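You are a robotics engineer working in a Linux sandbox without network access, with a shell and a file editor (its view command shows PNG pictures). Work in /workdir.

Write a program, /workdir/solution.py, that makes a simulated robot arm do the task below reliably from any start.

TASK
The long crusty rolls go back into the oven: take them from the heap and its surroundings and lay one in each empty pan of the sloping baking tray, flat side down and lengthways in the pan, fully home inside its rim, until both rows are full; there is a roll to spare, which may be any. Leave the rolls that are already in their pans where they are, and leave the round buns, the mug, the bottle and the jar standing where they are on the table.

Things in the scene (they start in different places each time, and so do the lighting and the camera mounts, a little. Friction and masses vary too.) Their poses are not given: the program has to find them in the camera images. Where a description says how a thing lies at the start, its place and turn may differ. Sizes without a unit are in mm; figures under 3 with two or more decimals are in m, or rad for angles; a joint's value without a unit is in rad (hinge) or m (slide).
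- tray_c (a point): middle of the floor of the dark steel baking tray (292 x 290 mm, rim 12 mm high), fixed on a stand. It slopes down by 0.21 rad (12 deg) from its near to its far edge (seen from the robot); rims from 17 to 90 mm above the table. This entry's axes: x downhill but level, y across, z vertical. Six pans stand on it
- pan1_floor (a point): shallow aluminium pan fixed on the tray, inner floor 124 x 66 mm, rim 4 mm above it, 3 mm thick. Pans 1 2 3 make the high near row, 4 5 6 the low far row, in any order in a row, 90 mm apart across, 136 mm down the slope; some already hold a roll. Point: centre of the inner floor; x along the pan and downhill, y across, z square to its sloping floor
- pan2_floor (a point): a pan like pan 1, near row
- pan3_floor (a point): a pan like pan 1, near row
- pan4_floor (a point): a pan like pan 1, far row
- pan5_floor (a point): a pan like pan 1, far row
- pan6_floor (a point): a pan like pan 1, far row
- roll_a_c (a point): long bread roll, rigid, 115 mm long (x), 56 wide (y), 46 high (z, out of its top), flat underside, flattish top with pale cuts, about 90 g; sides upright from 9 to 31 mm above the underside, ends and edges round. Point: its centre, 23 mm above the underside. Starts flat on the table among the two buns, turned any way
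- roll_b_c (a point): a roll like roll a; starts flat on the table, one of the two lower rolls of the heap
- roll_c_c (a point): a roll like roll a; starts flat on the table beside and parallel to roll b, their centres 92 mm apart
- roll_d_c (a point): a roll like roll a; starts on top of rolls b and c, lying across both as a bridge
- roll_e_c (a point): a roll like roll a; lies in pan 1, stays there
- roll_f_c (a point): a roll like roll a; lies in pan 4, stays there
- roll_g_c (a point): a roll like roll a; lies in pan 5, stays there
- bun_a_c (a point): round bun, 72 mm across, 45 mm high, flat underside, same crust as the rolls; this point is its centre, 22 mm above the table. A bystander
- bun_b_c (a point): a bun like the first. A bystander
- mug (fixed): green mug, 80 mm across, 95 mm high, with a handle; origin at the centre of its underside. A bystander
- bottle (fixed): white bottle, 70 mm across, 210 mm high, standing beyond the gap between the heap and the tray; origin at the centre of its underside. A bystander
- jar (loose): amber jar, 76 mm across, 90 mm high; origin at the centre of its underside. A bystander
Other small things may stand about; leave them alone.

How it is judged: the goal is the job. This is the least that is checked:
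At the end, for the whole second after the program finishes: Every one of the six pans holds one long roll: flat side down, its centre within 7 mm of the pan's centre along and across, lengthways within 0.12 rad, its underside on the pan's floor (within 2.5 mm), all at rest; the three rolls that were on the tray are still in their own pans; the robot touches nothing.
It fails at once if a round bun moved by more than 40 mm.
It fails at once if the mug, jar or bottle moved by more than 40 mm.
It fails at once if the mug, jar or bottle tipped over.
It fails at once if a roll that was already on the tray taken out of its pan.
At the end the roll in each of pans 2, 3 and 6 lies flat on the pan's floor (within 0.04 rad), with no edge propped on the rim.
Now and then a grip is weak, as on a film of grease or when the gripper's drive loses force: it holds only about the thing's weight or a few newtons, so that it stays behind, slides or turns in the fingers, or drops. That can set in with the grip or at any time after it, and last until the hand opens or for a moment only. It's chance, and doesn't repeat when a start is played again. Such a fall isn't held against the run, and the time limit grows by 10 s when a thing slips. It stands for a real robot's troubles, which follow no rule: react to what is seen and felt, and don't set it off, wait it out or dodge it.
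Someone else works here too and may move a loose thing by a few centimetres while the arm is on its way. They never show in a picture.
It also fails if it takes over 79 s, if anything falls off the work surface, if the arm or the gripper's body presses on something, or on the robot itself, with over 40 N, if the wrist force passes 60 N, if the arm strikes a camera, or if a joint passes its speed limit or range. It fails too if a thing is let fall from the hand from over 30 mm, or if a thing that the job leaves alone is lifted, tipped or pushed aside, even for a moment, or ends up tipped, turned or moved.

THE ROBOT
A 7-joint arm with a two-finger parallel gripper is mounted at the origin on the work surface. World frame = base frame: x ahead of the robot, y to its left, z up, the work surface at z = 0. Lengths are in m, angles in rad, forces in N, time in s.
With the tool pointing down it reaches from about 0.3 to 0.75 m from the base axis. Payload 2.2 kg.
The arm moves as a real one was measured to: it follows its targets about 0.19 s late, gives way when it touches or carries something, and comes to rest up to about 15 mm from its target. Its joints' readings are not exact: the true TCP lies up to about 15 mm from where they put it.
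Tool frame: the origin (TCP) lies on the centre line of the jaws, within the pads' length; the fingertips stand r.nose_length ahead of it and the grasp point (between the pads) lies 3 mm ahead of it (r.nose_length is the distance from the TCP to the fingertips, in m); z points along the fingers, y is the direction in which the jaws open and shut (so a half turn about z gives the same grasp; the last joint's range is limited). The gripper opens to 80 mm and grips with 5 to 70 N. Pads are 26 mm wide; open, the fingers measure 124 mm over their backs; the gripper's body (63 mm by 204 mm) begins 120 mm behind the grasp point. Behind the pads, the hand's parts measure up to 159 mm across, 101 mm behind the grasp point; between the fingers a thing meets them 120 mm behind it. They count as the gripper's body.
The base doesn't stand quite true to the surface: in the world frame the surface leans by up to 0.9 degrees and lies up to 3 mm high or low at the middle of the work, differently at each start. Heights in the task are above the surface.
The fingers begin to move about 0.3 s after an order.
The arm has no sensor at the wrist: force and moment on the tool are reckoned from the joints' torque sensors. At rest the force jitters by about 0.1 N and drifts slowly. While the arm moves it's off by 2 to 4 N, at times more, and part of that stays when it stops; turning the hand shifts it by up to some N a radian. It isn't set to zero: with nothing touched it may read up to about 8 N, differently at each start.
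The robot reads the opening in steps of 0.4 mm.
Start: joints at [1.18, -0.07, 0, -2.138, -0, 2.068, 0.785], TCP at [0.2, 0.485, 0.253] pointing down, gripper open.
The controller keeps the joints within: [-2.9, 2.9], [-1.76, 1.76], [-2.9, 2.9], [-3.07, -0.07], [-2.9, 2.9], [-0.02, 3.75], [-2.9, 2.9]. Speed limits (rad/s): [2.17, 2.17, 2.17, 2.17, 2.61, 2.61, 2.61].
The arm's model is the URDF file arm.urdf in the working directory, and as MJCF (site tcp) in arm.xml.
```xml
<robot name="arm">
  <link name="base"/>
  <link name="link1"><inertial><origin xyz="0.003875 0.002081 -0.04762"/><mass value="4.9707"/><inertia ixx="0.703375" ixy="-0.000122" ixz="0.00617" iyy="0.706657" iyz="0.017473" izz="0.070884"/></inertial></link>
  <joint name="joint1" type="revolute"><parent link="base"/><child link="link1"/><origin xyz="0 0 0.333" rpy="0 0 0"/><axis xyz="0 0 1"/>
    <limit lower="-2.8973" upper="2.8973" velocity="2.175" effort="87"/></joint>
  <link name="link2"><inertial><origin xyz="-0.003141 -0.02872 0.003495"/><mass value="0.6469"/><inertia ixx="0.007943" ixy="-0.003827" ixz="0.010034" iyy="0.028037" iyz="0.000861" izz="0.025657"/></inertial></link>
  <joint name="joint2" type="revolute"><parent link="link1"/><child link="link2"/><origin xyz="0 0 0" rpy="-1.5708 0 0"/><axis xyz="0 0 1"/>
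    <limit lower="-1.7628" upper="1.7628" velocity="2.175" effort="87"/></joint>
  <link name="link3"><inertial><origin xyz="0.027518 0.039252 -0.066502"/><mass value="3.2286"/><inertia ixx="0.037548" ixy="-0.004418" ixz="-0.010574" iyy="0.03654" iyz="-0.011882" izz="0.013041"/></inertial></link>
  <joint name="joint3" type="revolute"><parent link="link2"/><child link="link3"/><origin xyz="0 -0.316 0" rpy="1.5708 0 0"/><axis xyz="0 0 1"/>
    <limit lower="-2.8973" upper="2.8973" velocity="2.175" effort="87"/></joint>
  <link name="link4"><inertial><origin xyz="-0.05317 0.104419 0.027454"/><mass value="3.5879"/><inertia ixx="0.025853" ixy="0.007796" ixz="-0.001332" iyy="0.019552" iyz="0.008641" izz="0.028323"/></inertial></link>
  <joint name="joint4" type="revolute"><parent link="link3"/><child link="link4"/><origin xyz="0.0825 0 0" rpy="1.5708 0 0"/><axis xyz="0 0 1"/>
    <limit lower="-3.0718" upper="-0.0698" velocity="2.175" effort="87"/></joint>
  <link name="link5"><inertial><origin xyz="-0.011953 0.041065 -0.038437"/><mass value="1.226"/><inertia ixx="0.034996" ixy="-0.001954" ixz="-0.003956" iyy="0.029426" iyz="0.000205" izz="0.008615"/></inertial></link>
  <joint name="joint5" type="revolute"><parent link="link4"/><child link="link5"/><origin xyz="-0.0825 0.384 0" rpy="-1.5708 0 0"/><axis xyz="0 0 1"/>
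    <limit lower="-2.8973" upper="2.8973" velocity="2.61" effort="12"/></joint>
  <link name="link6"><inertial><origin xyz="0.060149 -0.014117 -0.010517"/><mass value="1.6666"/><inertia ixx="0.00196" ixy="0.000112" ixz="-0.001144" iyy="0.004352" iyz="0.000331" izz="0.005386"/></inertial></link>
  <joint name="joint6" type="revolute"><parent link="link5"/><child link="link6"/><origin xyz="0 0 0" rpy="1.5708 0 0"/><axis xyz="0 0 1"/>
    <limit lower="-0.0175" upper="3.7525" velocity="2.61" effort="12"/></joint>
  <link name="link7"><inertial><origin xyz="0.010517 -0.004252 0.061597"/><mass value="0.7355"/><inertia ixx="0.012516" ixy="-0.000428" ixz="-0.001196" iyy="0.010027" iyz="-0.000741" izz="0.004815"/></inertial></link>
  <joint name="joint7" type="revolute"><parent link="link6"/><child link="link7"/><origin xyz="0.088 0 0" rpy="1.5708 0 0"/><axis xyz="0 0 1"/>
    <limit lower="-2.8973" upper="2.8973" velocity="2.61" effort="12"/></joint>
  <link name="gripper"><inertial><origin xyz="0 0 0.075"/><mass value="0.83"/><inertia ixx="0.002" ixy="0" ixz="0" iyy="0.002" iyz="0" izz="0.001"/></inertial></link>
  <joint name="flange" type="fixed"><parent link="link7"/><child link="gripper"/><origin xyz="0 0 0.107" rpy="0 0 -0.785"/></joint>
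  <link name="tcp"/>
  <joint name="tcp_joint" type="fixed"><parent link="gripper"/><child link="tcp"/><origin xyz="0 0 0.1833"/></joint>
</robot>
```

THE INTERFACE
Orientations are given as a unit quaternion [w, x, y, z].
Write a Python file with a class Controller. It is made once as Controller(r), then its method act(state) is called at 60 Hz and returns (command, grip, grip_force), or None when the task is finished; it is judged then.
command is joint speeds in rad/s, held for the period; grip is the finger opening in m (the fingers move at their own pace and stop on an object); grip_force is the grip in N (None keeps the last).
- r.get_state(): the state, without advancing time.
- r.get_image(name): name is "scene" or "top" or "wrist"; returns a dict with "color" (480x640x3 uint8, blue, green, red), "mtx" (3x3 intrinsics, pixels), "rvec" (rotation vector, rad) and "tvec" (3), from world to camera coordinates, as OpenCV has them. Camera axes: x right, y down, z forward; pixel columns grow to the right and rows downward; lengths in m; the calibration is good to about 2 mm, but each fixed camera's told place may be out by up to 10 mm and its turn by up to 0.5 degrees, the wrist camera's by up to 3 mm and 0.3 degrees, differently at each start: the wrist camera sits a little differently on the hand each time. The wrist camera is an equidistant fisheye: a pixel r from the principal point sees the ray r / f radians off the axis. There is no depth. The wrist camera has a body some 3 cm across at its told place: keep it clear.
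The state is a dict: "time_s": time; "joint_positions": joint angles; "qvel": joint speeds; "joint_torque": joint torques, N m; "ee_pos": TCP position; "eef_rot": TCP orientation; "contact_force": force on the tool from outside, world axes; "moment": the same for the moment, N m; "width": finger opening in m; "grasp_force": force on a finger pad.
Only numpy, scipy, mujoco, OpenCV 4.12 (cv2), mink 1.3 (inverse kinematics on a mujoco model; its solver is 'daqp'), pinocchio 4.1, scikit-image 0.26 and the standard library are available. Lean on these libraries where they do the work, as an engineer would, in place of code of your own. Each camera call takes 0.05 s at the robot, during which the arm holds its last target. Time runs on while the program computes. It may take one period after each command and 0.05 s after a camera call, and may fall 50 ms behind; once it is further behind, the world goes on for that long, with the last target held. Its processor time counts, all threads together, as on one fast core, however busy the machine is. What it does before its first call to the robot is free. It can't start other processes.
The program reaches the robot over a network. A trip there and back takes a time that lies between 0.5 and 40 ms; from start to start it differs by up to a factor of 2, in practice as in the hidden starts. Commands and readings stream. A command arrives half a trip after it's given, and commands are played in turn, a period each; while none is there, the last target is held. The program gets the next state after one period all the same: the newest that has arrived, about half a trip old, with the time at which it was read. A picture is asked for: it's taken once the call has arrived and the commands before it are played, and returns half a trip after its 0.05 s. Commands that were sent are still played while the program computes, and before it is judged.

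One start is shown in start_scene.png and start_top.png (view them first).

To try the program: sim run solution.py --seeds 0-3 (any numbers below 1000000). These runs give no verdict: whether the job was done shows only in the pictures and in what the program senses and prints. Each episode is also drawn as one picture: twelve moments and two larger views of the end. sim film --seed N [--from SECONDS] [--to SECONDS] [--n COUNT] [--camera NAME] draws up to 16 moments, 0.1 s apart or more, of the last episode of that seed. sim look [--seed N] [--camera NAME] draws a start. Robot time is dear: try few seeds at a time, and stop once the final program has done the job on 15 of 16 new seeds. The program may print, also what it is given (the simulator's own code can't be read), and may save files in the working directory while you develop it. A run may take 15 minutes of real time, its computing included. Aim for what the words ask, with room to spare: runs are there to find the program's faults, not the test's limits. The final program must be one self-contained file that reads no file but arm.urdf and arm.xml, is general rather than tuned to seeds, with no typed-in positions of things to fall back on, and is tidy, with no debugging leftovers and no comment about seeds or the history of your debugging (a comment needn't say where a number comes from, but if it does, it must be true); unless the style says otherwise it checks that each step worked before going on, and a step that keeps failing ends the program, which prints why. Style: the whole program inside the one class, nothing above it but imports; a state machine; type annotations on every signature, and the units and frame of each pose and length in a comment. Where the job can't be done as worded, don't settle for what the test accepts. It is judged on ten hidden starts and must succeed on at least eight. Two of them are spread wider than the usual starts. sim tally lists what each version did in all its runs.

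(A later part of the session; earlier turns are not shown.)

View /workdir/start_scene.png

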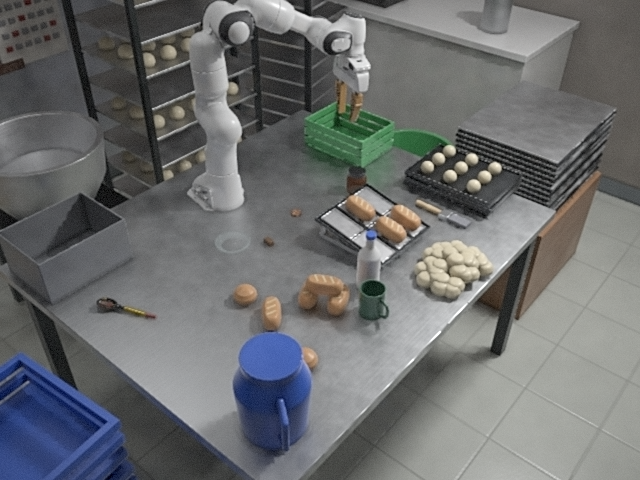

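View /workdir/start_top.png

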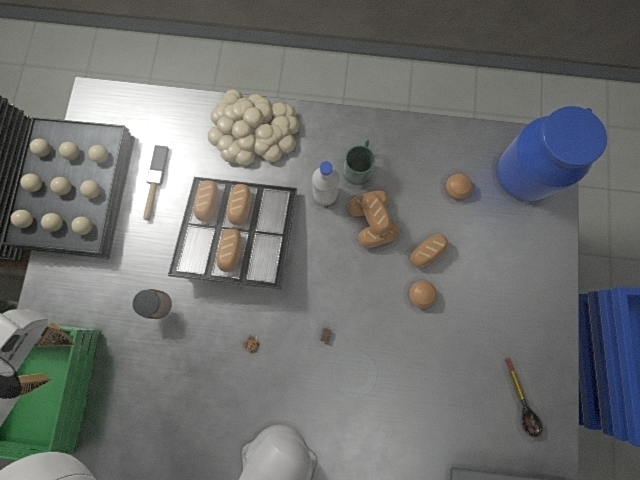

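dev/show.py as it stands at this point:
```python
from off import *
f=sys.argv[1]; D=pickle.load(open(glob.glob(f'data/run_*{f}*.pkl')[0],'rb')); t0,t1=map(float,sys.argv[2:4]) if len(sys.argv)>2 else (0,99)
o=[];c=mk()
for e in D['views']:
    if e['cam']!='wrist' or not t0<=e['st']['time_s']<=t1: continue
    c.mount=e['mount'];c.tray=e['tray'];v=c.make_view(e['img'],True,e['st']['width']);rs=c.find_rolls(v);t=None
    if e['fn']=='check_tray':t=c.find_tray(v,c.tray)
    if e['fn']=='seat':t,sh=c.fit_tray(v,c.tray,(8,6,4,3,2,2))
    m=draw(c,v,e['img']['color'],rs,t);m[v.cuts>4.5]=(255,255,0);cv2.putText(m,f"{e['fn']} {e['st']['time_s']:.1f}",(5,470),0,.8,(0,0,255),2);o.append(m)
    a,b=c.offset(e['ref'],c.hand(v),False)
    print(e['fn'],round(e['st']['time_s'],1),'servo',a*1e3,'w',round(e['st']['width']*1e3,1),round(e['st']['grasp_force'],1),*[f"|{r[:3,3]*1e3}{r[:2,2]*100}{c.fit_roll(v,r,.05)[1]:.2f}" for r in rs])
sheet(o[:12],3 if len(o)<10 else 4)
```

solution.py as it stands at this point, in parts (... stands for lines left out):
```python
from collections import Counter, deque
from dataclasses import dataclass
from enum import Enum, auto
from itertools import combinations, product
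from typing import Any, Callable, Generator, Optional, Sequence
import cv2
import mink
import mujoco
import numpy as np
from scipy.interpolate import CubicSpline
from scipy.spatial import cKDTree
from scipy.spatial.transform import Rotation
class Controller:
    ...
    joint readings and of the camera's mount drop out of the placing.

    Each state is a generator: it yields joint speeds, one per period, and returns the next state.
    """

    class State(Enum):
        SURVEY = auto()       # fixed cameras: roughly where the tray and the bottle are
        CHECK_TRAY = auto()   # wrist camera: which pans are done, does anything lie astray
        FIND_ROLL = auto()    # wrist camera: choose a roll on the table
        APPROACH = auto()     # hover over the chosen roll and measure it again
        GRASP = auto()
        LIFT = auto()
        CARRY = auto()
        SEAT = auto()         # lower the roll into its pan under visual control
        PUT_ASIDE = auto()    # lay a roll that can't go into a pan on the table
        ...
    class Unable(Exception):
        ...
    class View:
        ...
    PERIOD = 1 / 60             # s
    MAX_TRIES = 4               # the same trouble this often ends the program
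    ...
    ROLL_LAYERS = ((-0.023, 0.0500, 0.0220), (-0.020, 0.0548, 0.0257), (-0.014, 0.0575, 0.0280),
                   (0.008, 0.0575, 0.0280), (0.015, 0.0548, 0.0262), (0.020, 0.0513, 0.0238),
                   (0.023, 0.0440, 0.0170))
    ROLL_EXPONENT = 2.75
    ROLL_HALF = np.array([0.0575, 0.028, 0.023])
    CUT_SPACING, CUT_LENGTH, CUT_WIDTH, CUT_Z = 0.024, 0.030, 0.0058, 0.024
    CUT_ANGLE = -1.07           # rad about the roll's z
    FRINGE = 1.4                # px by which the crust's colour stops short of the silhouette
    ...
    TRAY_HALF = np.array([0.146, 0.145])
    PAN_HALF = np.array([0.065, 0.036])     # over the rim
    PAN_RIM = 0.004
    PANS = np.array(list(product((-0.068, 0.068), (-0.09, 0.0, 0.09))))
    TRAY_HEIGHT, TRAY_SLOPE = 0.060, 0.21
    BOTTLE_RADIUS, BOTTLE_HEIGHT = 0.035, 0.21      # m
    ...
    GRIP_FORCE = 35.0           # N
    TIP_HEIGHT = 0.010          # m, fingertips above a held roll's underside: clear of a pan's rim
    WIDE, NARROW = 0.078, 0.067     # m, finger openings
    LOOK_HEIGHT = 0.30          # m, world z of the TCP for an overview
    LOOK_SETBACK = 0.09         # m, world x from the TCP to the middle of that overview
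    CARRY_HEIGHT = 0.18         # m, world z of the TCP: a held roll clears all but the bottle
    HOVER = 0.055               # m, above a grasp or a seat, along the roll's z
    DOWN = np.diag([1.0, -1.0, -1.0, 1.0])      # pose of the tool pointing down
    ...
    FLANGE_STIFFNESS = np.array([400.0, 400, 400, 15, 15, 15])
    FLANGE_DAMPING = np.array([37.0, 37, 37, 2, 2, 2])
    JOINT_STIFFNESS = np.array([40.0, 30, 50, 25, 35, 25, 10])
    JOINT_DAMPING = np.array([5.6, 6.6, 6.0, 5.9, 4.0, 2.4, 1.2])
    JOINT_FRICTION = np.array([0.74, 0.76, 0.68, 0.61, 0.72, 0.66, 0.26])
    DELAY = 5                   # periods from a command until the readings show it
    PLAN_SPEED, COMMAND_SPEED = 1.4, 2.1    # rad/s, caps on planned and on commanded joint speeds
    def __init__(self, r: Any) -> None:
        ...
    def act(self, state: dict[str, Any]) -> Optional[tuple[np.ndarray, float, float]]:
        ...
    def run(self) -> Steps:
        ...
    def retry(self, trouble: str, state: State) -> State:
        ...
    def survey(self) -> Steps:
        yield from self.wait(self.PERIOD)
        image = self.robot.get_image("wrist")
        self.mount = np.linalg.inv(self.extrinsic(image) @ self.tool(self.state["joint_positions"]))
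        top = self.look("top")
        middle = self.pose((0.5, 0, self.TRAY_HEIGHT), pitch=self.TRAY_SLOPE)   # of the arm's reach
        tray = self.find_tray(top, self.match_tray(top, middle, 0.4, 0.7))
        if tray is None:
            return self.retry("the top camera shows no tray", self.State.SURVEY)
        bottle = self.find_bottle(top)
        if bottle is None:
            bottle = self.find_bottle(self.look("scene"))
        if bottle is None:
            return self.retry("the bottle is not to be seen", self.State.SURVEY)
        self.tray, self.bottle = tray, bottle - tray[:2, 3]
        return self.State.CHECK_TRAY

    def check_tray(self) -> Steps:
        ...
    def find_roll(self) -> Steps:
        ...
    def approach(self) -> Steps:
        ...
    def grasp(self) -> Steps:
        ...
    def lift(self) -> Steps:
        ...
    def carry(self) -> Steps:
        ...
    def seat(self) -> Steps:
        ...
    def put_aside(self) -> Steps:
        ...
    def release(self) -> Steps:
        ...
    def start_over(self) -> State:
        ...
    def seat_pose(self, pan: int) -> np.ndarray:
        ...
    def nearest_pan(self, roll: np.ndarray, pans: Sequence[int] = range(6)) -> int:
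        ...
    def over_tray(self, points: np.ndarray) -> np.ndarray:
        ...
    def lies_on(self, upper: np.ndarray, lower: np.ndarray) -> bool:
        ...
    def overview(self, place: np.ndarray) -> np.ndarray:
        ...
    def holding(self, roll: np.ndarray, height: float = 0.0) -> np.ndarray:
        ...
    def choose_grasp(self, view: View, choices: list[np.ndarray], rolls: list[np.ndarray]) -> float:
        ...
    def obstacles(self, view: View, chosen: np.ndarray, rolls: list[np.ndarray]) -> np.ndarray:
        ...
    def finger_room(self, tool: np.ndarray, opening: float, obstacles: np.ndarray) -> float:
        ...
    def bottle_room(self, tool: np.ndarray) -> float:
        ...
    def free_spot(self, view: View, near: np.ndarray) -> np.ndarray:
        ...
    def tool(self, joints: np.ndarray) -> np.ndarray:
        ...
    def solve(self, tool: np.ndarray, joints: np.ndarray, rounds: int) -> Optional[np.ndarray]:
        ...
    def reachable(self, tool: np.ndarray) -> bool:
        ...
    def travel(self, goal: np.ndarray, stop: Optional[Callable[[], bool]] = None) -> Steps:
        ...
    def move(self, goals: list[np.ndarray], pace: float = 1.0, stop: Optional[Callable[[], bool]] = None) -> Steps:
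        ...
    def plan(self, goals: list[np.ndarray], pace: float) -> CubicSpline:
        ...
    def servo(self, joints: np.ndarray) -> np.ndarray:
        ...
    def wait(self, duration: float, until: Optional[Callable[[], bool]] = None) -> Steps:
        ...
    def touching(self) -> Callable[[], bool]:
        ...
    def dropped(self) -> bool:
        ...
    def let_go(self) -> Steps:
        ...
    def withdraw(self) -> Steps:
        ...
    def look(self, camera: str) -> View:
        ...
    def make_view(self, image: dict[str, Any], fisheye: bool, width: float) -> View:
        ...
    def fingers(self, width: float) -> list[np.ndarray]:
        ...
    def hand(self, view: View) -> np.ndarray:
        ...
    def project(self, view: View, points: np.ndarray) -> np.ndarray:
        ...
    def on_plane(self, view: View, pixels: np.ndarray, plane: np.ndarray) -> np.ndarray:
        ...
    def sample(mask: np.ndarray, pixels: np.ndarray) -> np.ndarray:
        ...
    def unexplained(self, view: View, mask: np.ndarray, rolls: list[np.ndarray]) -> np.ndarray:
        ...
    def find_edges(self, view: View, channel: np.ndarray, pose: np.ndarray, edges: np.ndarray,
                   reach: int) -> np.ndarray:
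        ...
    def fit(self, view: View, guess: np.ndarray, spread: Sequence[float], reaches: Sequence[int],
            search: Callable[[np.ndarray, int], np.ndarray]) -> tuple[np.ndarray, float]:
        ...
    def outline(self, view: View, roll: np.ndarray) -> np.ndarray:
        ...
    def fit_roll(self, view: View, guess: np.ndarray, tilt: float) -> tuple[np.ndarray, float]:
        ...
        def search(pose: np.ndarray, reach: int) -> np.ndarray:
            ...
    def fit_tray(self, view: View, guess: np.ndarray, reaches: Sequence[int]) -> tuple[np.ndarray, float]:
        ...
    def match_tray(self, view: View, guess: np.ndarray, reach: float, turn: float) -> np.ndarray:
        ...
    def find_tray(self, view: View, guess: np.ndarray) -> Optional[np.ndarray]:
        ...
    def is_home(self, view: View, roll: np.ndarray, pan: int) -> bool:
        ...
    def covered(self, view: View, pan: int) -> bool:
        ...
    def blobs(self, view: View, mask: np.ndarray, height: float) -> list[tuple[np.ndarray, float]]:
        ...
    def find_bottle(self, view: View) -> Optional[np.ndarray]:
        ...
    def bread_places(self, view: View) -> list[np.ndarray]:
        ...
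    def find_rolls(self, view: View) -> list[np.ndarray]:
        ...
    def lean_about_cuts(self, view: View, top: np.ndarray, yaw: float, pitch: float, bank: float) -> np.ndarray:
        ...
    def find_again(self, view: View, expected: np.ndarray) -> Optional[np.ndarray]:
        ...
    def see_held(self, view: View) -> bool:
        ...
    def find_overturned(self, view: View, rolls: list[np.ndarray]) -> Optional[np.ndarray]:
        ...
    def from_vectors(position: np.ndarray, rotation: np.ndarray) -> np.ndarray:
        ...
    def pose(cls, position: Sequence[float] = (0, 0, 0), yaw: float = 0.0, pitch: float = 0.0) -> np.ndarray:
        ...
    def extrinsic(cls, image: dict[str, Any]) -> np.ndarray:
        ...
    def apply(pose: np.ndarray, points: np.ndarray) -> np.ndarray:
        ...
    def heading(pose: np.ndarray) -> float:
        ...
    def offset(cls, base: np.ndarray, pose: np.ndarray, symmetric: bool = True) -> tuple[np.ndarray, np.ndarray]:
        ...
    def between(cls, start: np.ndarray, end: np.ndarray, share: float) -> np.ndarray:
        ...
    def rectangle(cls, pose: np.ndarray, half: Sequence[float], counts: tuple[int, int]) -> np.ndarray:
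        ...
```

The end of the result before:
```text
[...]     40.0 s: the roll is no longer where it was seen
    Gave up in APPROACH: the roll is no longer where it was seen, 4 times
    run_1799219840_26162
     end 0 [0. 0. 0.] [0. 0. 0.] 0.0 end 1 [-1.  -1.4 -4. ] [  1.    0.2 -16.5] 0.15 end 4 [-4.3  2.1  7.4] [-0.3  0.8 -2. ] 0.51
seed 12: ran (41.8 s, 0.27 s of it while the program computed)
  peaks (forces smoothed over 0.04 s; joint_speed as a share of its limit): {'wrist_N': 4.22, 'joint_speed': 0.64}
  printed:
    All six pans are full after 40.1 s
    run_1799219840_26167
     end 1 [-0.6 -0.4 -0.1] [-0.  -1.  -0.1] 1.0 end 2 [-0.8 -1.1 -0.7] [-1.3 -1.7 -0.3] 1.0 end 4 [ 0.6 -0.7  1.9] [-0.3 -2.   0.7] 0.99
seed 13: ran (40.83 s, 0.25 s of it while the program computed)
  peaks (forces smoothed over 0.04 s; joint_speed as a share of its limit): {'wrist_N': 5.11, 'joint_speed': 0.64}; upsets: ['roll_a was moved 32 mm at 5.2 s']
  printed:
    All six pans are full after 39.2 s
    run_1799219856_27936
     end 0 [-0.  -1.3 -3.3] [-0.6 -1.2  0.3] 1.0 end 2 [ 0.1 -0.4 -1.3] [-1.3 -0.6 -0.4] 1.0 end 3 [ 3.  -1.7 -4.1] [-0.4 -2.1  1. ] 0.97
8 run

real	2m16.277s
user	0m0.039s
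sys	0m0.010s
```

```bash
cd /workdir; cat > dev/out.py <<'E'
import pickle,sys,glob
print(' '.join(pickle.load(open(glob.glob(f'data/run_*{sys.argv[1]}*')[0],'rb'))['out']).replace('CHECK_TRAY','\nCHECK_TRAY'))
E
python dev/out.py 19645; python dev/show.py 19645 3 13; cp m.png m6.png; python dev/out.py 19646; python dev/show.py 19646 32 52; cp m.png m7.png; python dev/out.py 26162; python dev/show.py 26162 27 37
```

View /workdir/m6.png

View /workdir/m7.png

View /workdir/m.png

```text
SURVEY@0.0 
CHECK_TRAY@0.0 FIND_ROLL@2.1 (n1 [ 435.8 -177.9   77.8] yaw1.2 lean-0.0 op0.078 room114 bot241,218 pan2) APPROACH@3.6 GRASP@5.7 LIFT@7.4 APPROACH@9.7 GRASP@10.2 LIFT@11.8 CARRY@12.3 SEAT@15.9 [-0.9 -1.3 56.2][-1.5  0.5 -0.1] [ 1.  -0.5  9.2][ 0.5  0.7 -0.5] [ 0.2 -0.4 -0.2][-0.9 -1.   0.1] RELEASE@17.4 
CHECK_TRAY@18.6 FIND_ROLL@19.8 (n2 [ 612.4 -204.9   31.1] yaw-0.8 lean-0.0 op0.078 room61 bot100,175 pan1) APPROACH@21.4 GRASP@23.4 LIFT@25.1 CARRY@25.7 SEAT@27.8 [ 0.6  0.1 56.3][-1.2 -0.6  0.3] [ 0.9 -0.4  9.3][ 0.8  0.6 -0.6] [ 0.3 -0.5 -0.7][-0.  -0.2  0.2] RELEASE@29.2 
CHECK_TRAY@30.4 FIND_ROLL@31.6 (n2 [ 422.9 -223.1   32.8] yaw-0.4 lean-0.0 op0.067 room10 bot258,66 pan4) APPROACH@33.2 GRASP@34.6 LIFT@36.2 CARRY@36.7 SEAT@39.0 [ 0.6  3.2 57.5][-1.9 -0.2  1. ] [ 1.  -0.9  8.8][-0.5 -0.5 -0.1] [-0.4 -0.4 -0.4][-0.4 -0.9 -0. ] RELEASE@40.5 
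CHECK_TRAY@41.7
find_roll 3.6 servo [-0.2 -0.8  0.4] w 77.9 0.0 |[449.8   5.4  96.8][18.6  0. ]0.98 |[ 435.8 -177.9   77.8][-0.8  2.2]0.85 |[584.7   3.1  66.6][18.2 -0.1]0.99 |[587.9 185.6  64.4][18.8  0. ]0.98
approach 5.7 servo [ 0.2 -0.1  2. ] w 77.9 0.0 |[ 437.2 -173.3   78.5][-0.7 -1.2]0.99 |[ 616.5 -201.    30.3][-0.6  2.2]0.97
grasp 6.6 servo [-0.2  0.6  0.5] w 77.9 0.0 |[ 437.1 -172.    79.5][-3.4 -2.2]0.88 |[ 616.7 -200.5   30.3][-1.7  2.4]0.96
lift 7.9 servo [ 0.4 -0.  -1.2] w 50.5 35.0 |[ 439.7 -171.1   95.2][ 2.9 -3.6]0.88 |[ 616.3 -200.8   30.4][-0.7  1.8]0.98
approach 10.2 servo [-0.   0.4  2. ] w 67.0 0.0 |[ 616.4 -201.4   30.1][-0.6  2.3]0.96
grasp 11.1 servo [-0.1  0.3  0.9] w 67.0 0.0 |[ 437.  -175.7   78.6][-1.6 -0.6]0.91 |[ 616.8 -200.6   30. ][-1.9  2.2]0.95
lift 12.3 servo [ 0.2  0.1 -0.8] w 53.4 35.0 |[ 438.3 -177.3  104.5][-0.7  1.8]0.86 |[ 616.1 -200.7   30.4][-1.   1.4]0.98
SURVEY@0.0 
CHECK_TRAY@0.0 FIND_ROLL@2.0 (n2 [ 474.6 -134.7   78.8] yaw-0.8 lean-0.0 op0.078 room89 bot89,307 pan1) APPROACH@4.1 GRASP@5.7 LIFT@7.5 CARRY@8.1 SEAT@10.3 [ 0.5  2.2 54.6][-1.5  2.6 -0.8] [ 0.6 -0.5  8.7][-0.3  1.  -0.6] [ 0.3 -0.3 -0.7][-0.2 -0.1 -0.1] RELEASE@11.8 
CHECK_TRAY@13.0 FIND_ROLL@14.2 (n3 [ 483.6 -425.8   24.9] yaw1.1 lean-0.0 op0.078 room62 bot319,252 pan0) APPROACH@16.4 GRASP@18.7 LIFT@20.5 CARRY@21.0 SEAT@25.5 [ 1.9  2.6 56.4][-0.7  0.7 -0.7] [ 1.4 -1.  10.2][-0.7  0.3 -0.1] [-0.  -0.5 -1.4][-0.4  0.2 -0. ] RELEASE@26.9 
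CHECK_TRAY@28.1 FIND_ROLL@29.3 (n2 [ 511.7 -169.6   29.2] yaw0.8 lean-0.0 op0.067 room12 bot103,148 pan3) APPROACH@31.3 GRASP@32.9 LIFT@34.5 CARRY@35.1 SEAT@38.3 [ 1.2 -1.5 58. ][ 0.7  0.5 -1.1] [ 0.9 -0.8 10.1][-0.7 -0.1 -0.1] [-0.1 -0.2 -0.2][-0.6 -1.5  0.1] RELEASE@39.7 
CHECK_TRAY@40.9 (n1 [530.3 227.5  70. ] yaw-0.0 lean-0.0 op0.067 room5 bot151,148 pan3) APPROACH@42.6 
CHECK_TRAY@44.2 (n1 [530.6 227.2  69.2] yaw-0.0 lean-0.0 op0.067 room5 bot151,148 pan3) APPROACH@45.9 GRASP@47.5 LIFT@49.1 CARRY@49.6 SEAT@50.4 [ 1.6 -2.  57.2][-0.5  0.8 -0.4] [ 1.  -0.2 12.4][-0.6 -0.4 -0.1] [0.6 1.3 7.1][ 0.5 -2.3  0.3] [0.1 0.3 8.1][-0.2  1.3 -0.4] [0.4 0.3 6.5][ 0.6 -1.5 -0. ] [ 0.3 -0.1  8.5][-0.9  0.3  0.1] [0.9 0.2 6.8][ 0.2 -0.8 -0.4] [-0.5  0.2  8.9][-0.5  0.6  0. ] RELEASE@55.7 
CHECK_TRAY@56.8
approach 32.9 servo [ 0.6  0.9 -0.3] w 67.0 0.0 |[ 511.5 -165.6   27.1][-2.3 -0.6]0.98
grasp 33.9 servo [ 0.3  0.8 -0.6] w 67.0 0.0 |[ 511.  -164.9   27.1][-2.7  0.2]0.87
lift 35.1 servo [ 0.7  0.6 -0.4] w 53.7 35.0 |[ 511.3 -165.6   52.1][-2.2  0.4]0.87
seat 38.3 servo [-0.3  0.4  0.4] w 53.7 35.0 |[533.9 396.   70.4][16.9 -1.8]0.92
seat 39.1 servo [-0.  -0.   0.6] w 53.7 35.0
seat 39.7 servo [-0.2  0.2 -1.7] w 53.7 35.0 |[525.5 223.5  71.7][17.7 -0.6]0.89
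check_tray 42.6 servo [-0.5  0.5  0.2] w 77.9 0.0 |[394.7 227.2  97. ][18.4 -3.1]1.00 |[400.7 318.9 102.3][17.6 -4.1]1.00 |[405.4 407.4 104.1][17.6 -0.3]0.99 |[530.3 227.5  70. ][17.2 -3.2]1.00 |[533.7 312.   72.2][17.  -4.1]0.98 |[539.8 400.7  73.6][16.4 -1.1]0.99
approach 44.2 servo [-0.2  0.3  1.7] w 67.0 0.0
check_tray 45.9 servo [-0.3  0.6 -0.1] w 77.9 0.0 |[394.8 227.1  97.2][18.3 -2.7]0.99 |[400.7 318.6 103.2][17.7 -2.8]0.98 |[405.4 407.3 103.3][17.2 -0.1]0.99 |[530.6 227.2  69.2][16.7 -3.2]1.00 |[533.5 311.6  72.4][17.4 -3. ]0.99 |[539.5 400.6  74.3][16.6 -1.6]0.98
approach 47.5 servo [-0.1  0.4  1.6] w 67.0 0.0 |[526.4 222.7  71.3][16.4 -2.9]0.99
grasp 48.5 servo [-0.   0.1  0.1] w 67.0 0.0
lift 49.6 servo [ 1.3 -0.  -0.7] w 53.7 35.0 |[530.7 222.7  96.8][17.7 -3.3]0.95
seat 50.4 servo [0.  0.4 0.8] w 53.7 35.0 |[534.  396.2  70.3][16.8 -3.5]0.92
seat 51.2 servo [0.  0.1 0.8] w 53.7 35.0 |[528.6 222.8  80.9][19.6 -0.4]0.90
seat 51.8 servo [ 0.3  0.1 -4.1] w 53.7 35.0 |[525.9 222.9  71.3][17.4 -1.3]0.86
SURVEY@0.0 
CHECK_TRAY@0.0 FIND_ROLL@2.0 (n2 [557.  -53.3  67.9] yaw1.0 lean-0.0 op0.078 room36 bot44,332 pan1) APPROACH@3.8 GRASP@5.7 LIFT@7.5 CARRY@8.0 SEAT@11.4 [ 0.2  0.9 54.8][-1.3  3.6 -1.3] [ 1.1 -0.8  9.2][ 0.6  0.8 -0.3] [ 0.1 -0.5 -0.8][ 0.2 -0.5 -0.3] RELEASE@12.8 
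CHECK_TRAY@14.0 FIND_ROLL@15.2 (n3 [ 540.8 -105.5   23.2] yaw-0.5 lean-0.0 op0.067 room13 bot64,244 pan4) APPROACH@17.0 GRASP@19.2 LIFT@20.9 CARRY@21.5 SEAT@23.8 [ 1.7  3.9 55.3][-0.4  1.3 -0.6] [ 0.8 -0.9  9.7][-0.4  0.1  0. ] [ 0.   0.2 -0.3][-0.  -0.9 -0.2] RELEASE@25.2 
CHECK_TRAY@26.4 FIND_ROLL@28.1 (n2 [587.3 -27.   19.1] yaw-0.5 lean-0.0 op0.078 room36 bot36,280 pan0) APPROACH@30.1 FIND_ROLL@32.0 (n2 [587.2 -27.6  20.3] yaw-0.5 lean-0.0 op0.078 room36 bot36,280 pan0) APPROACH@34.0 FIND_ROLL@36.0 (n2 [587.4 -27.4  20. ] yaw-0.5 lean-0.0 op0.078 room36 bot36,280 pan0) APPROACH@38.0 FIND_ROLL@40.0 (n2 [587.2 -27.1  19.4] yaw-0.5 lean-0.0 op0.078 room36 bot36,280 pan0) APPROACH@42.0
check_tray 28.1 servo [-0.8  0.5  0.2] w 77.9 0.0 |[597.9 -15.6  25.3][-2.9  1. ]1.00 |[554.6 185.7  58.4][15.9 -1.9]0.99 |[563.3 277.6  61.5][17.4 -1.6]0.97 |[574.1 366.9  61.4][17.3  0.5]0.98
find_roll 30.1 servo [-0.5 -0.9 -0.2] w 77.9 0.0 |[587.3 -27.   19.1][-1.9  3.8]0.98 |[ 616.9 -340.2   28.8][-2.3  1.9]1.00 |[543.4 175.7  52.7][16.6  0.3]0.96
approach 32.0 servo [ 0.2  0.2 -0.8] w 77.9 0.0
find_roll 34.0 servo [ 0.2 -0.6 -0.1] w 77.9 0.0 |[587.2 -27.6  20.3][-2.1  4.1]0.98 |[ 617.1 -340.5   27.9][-2.8  1.7]0.99 |[543.4 176.8  51.7][16.6  0. ]0.96
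approach 36.0 servo [-0.   0.  -0.9] w 77.9 0.0
```

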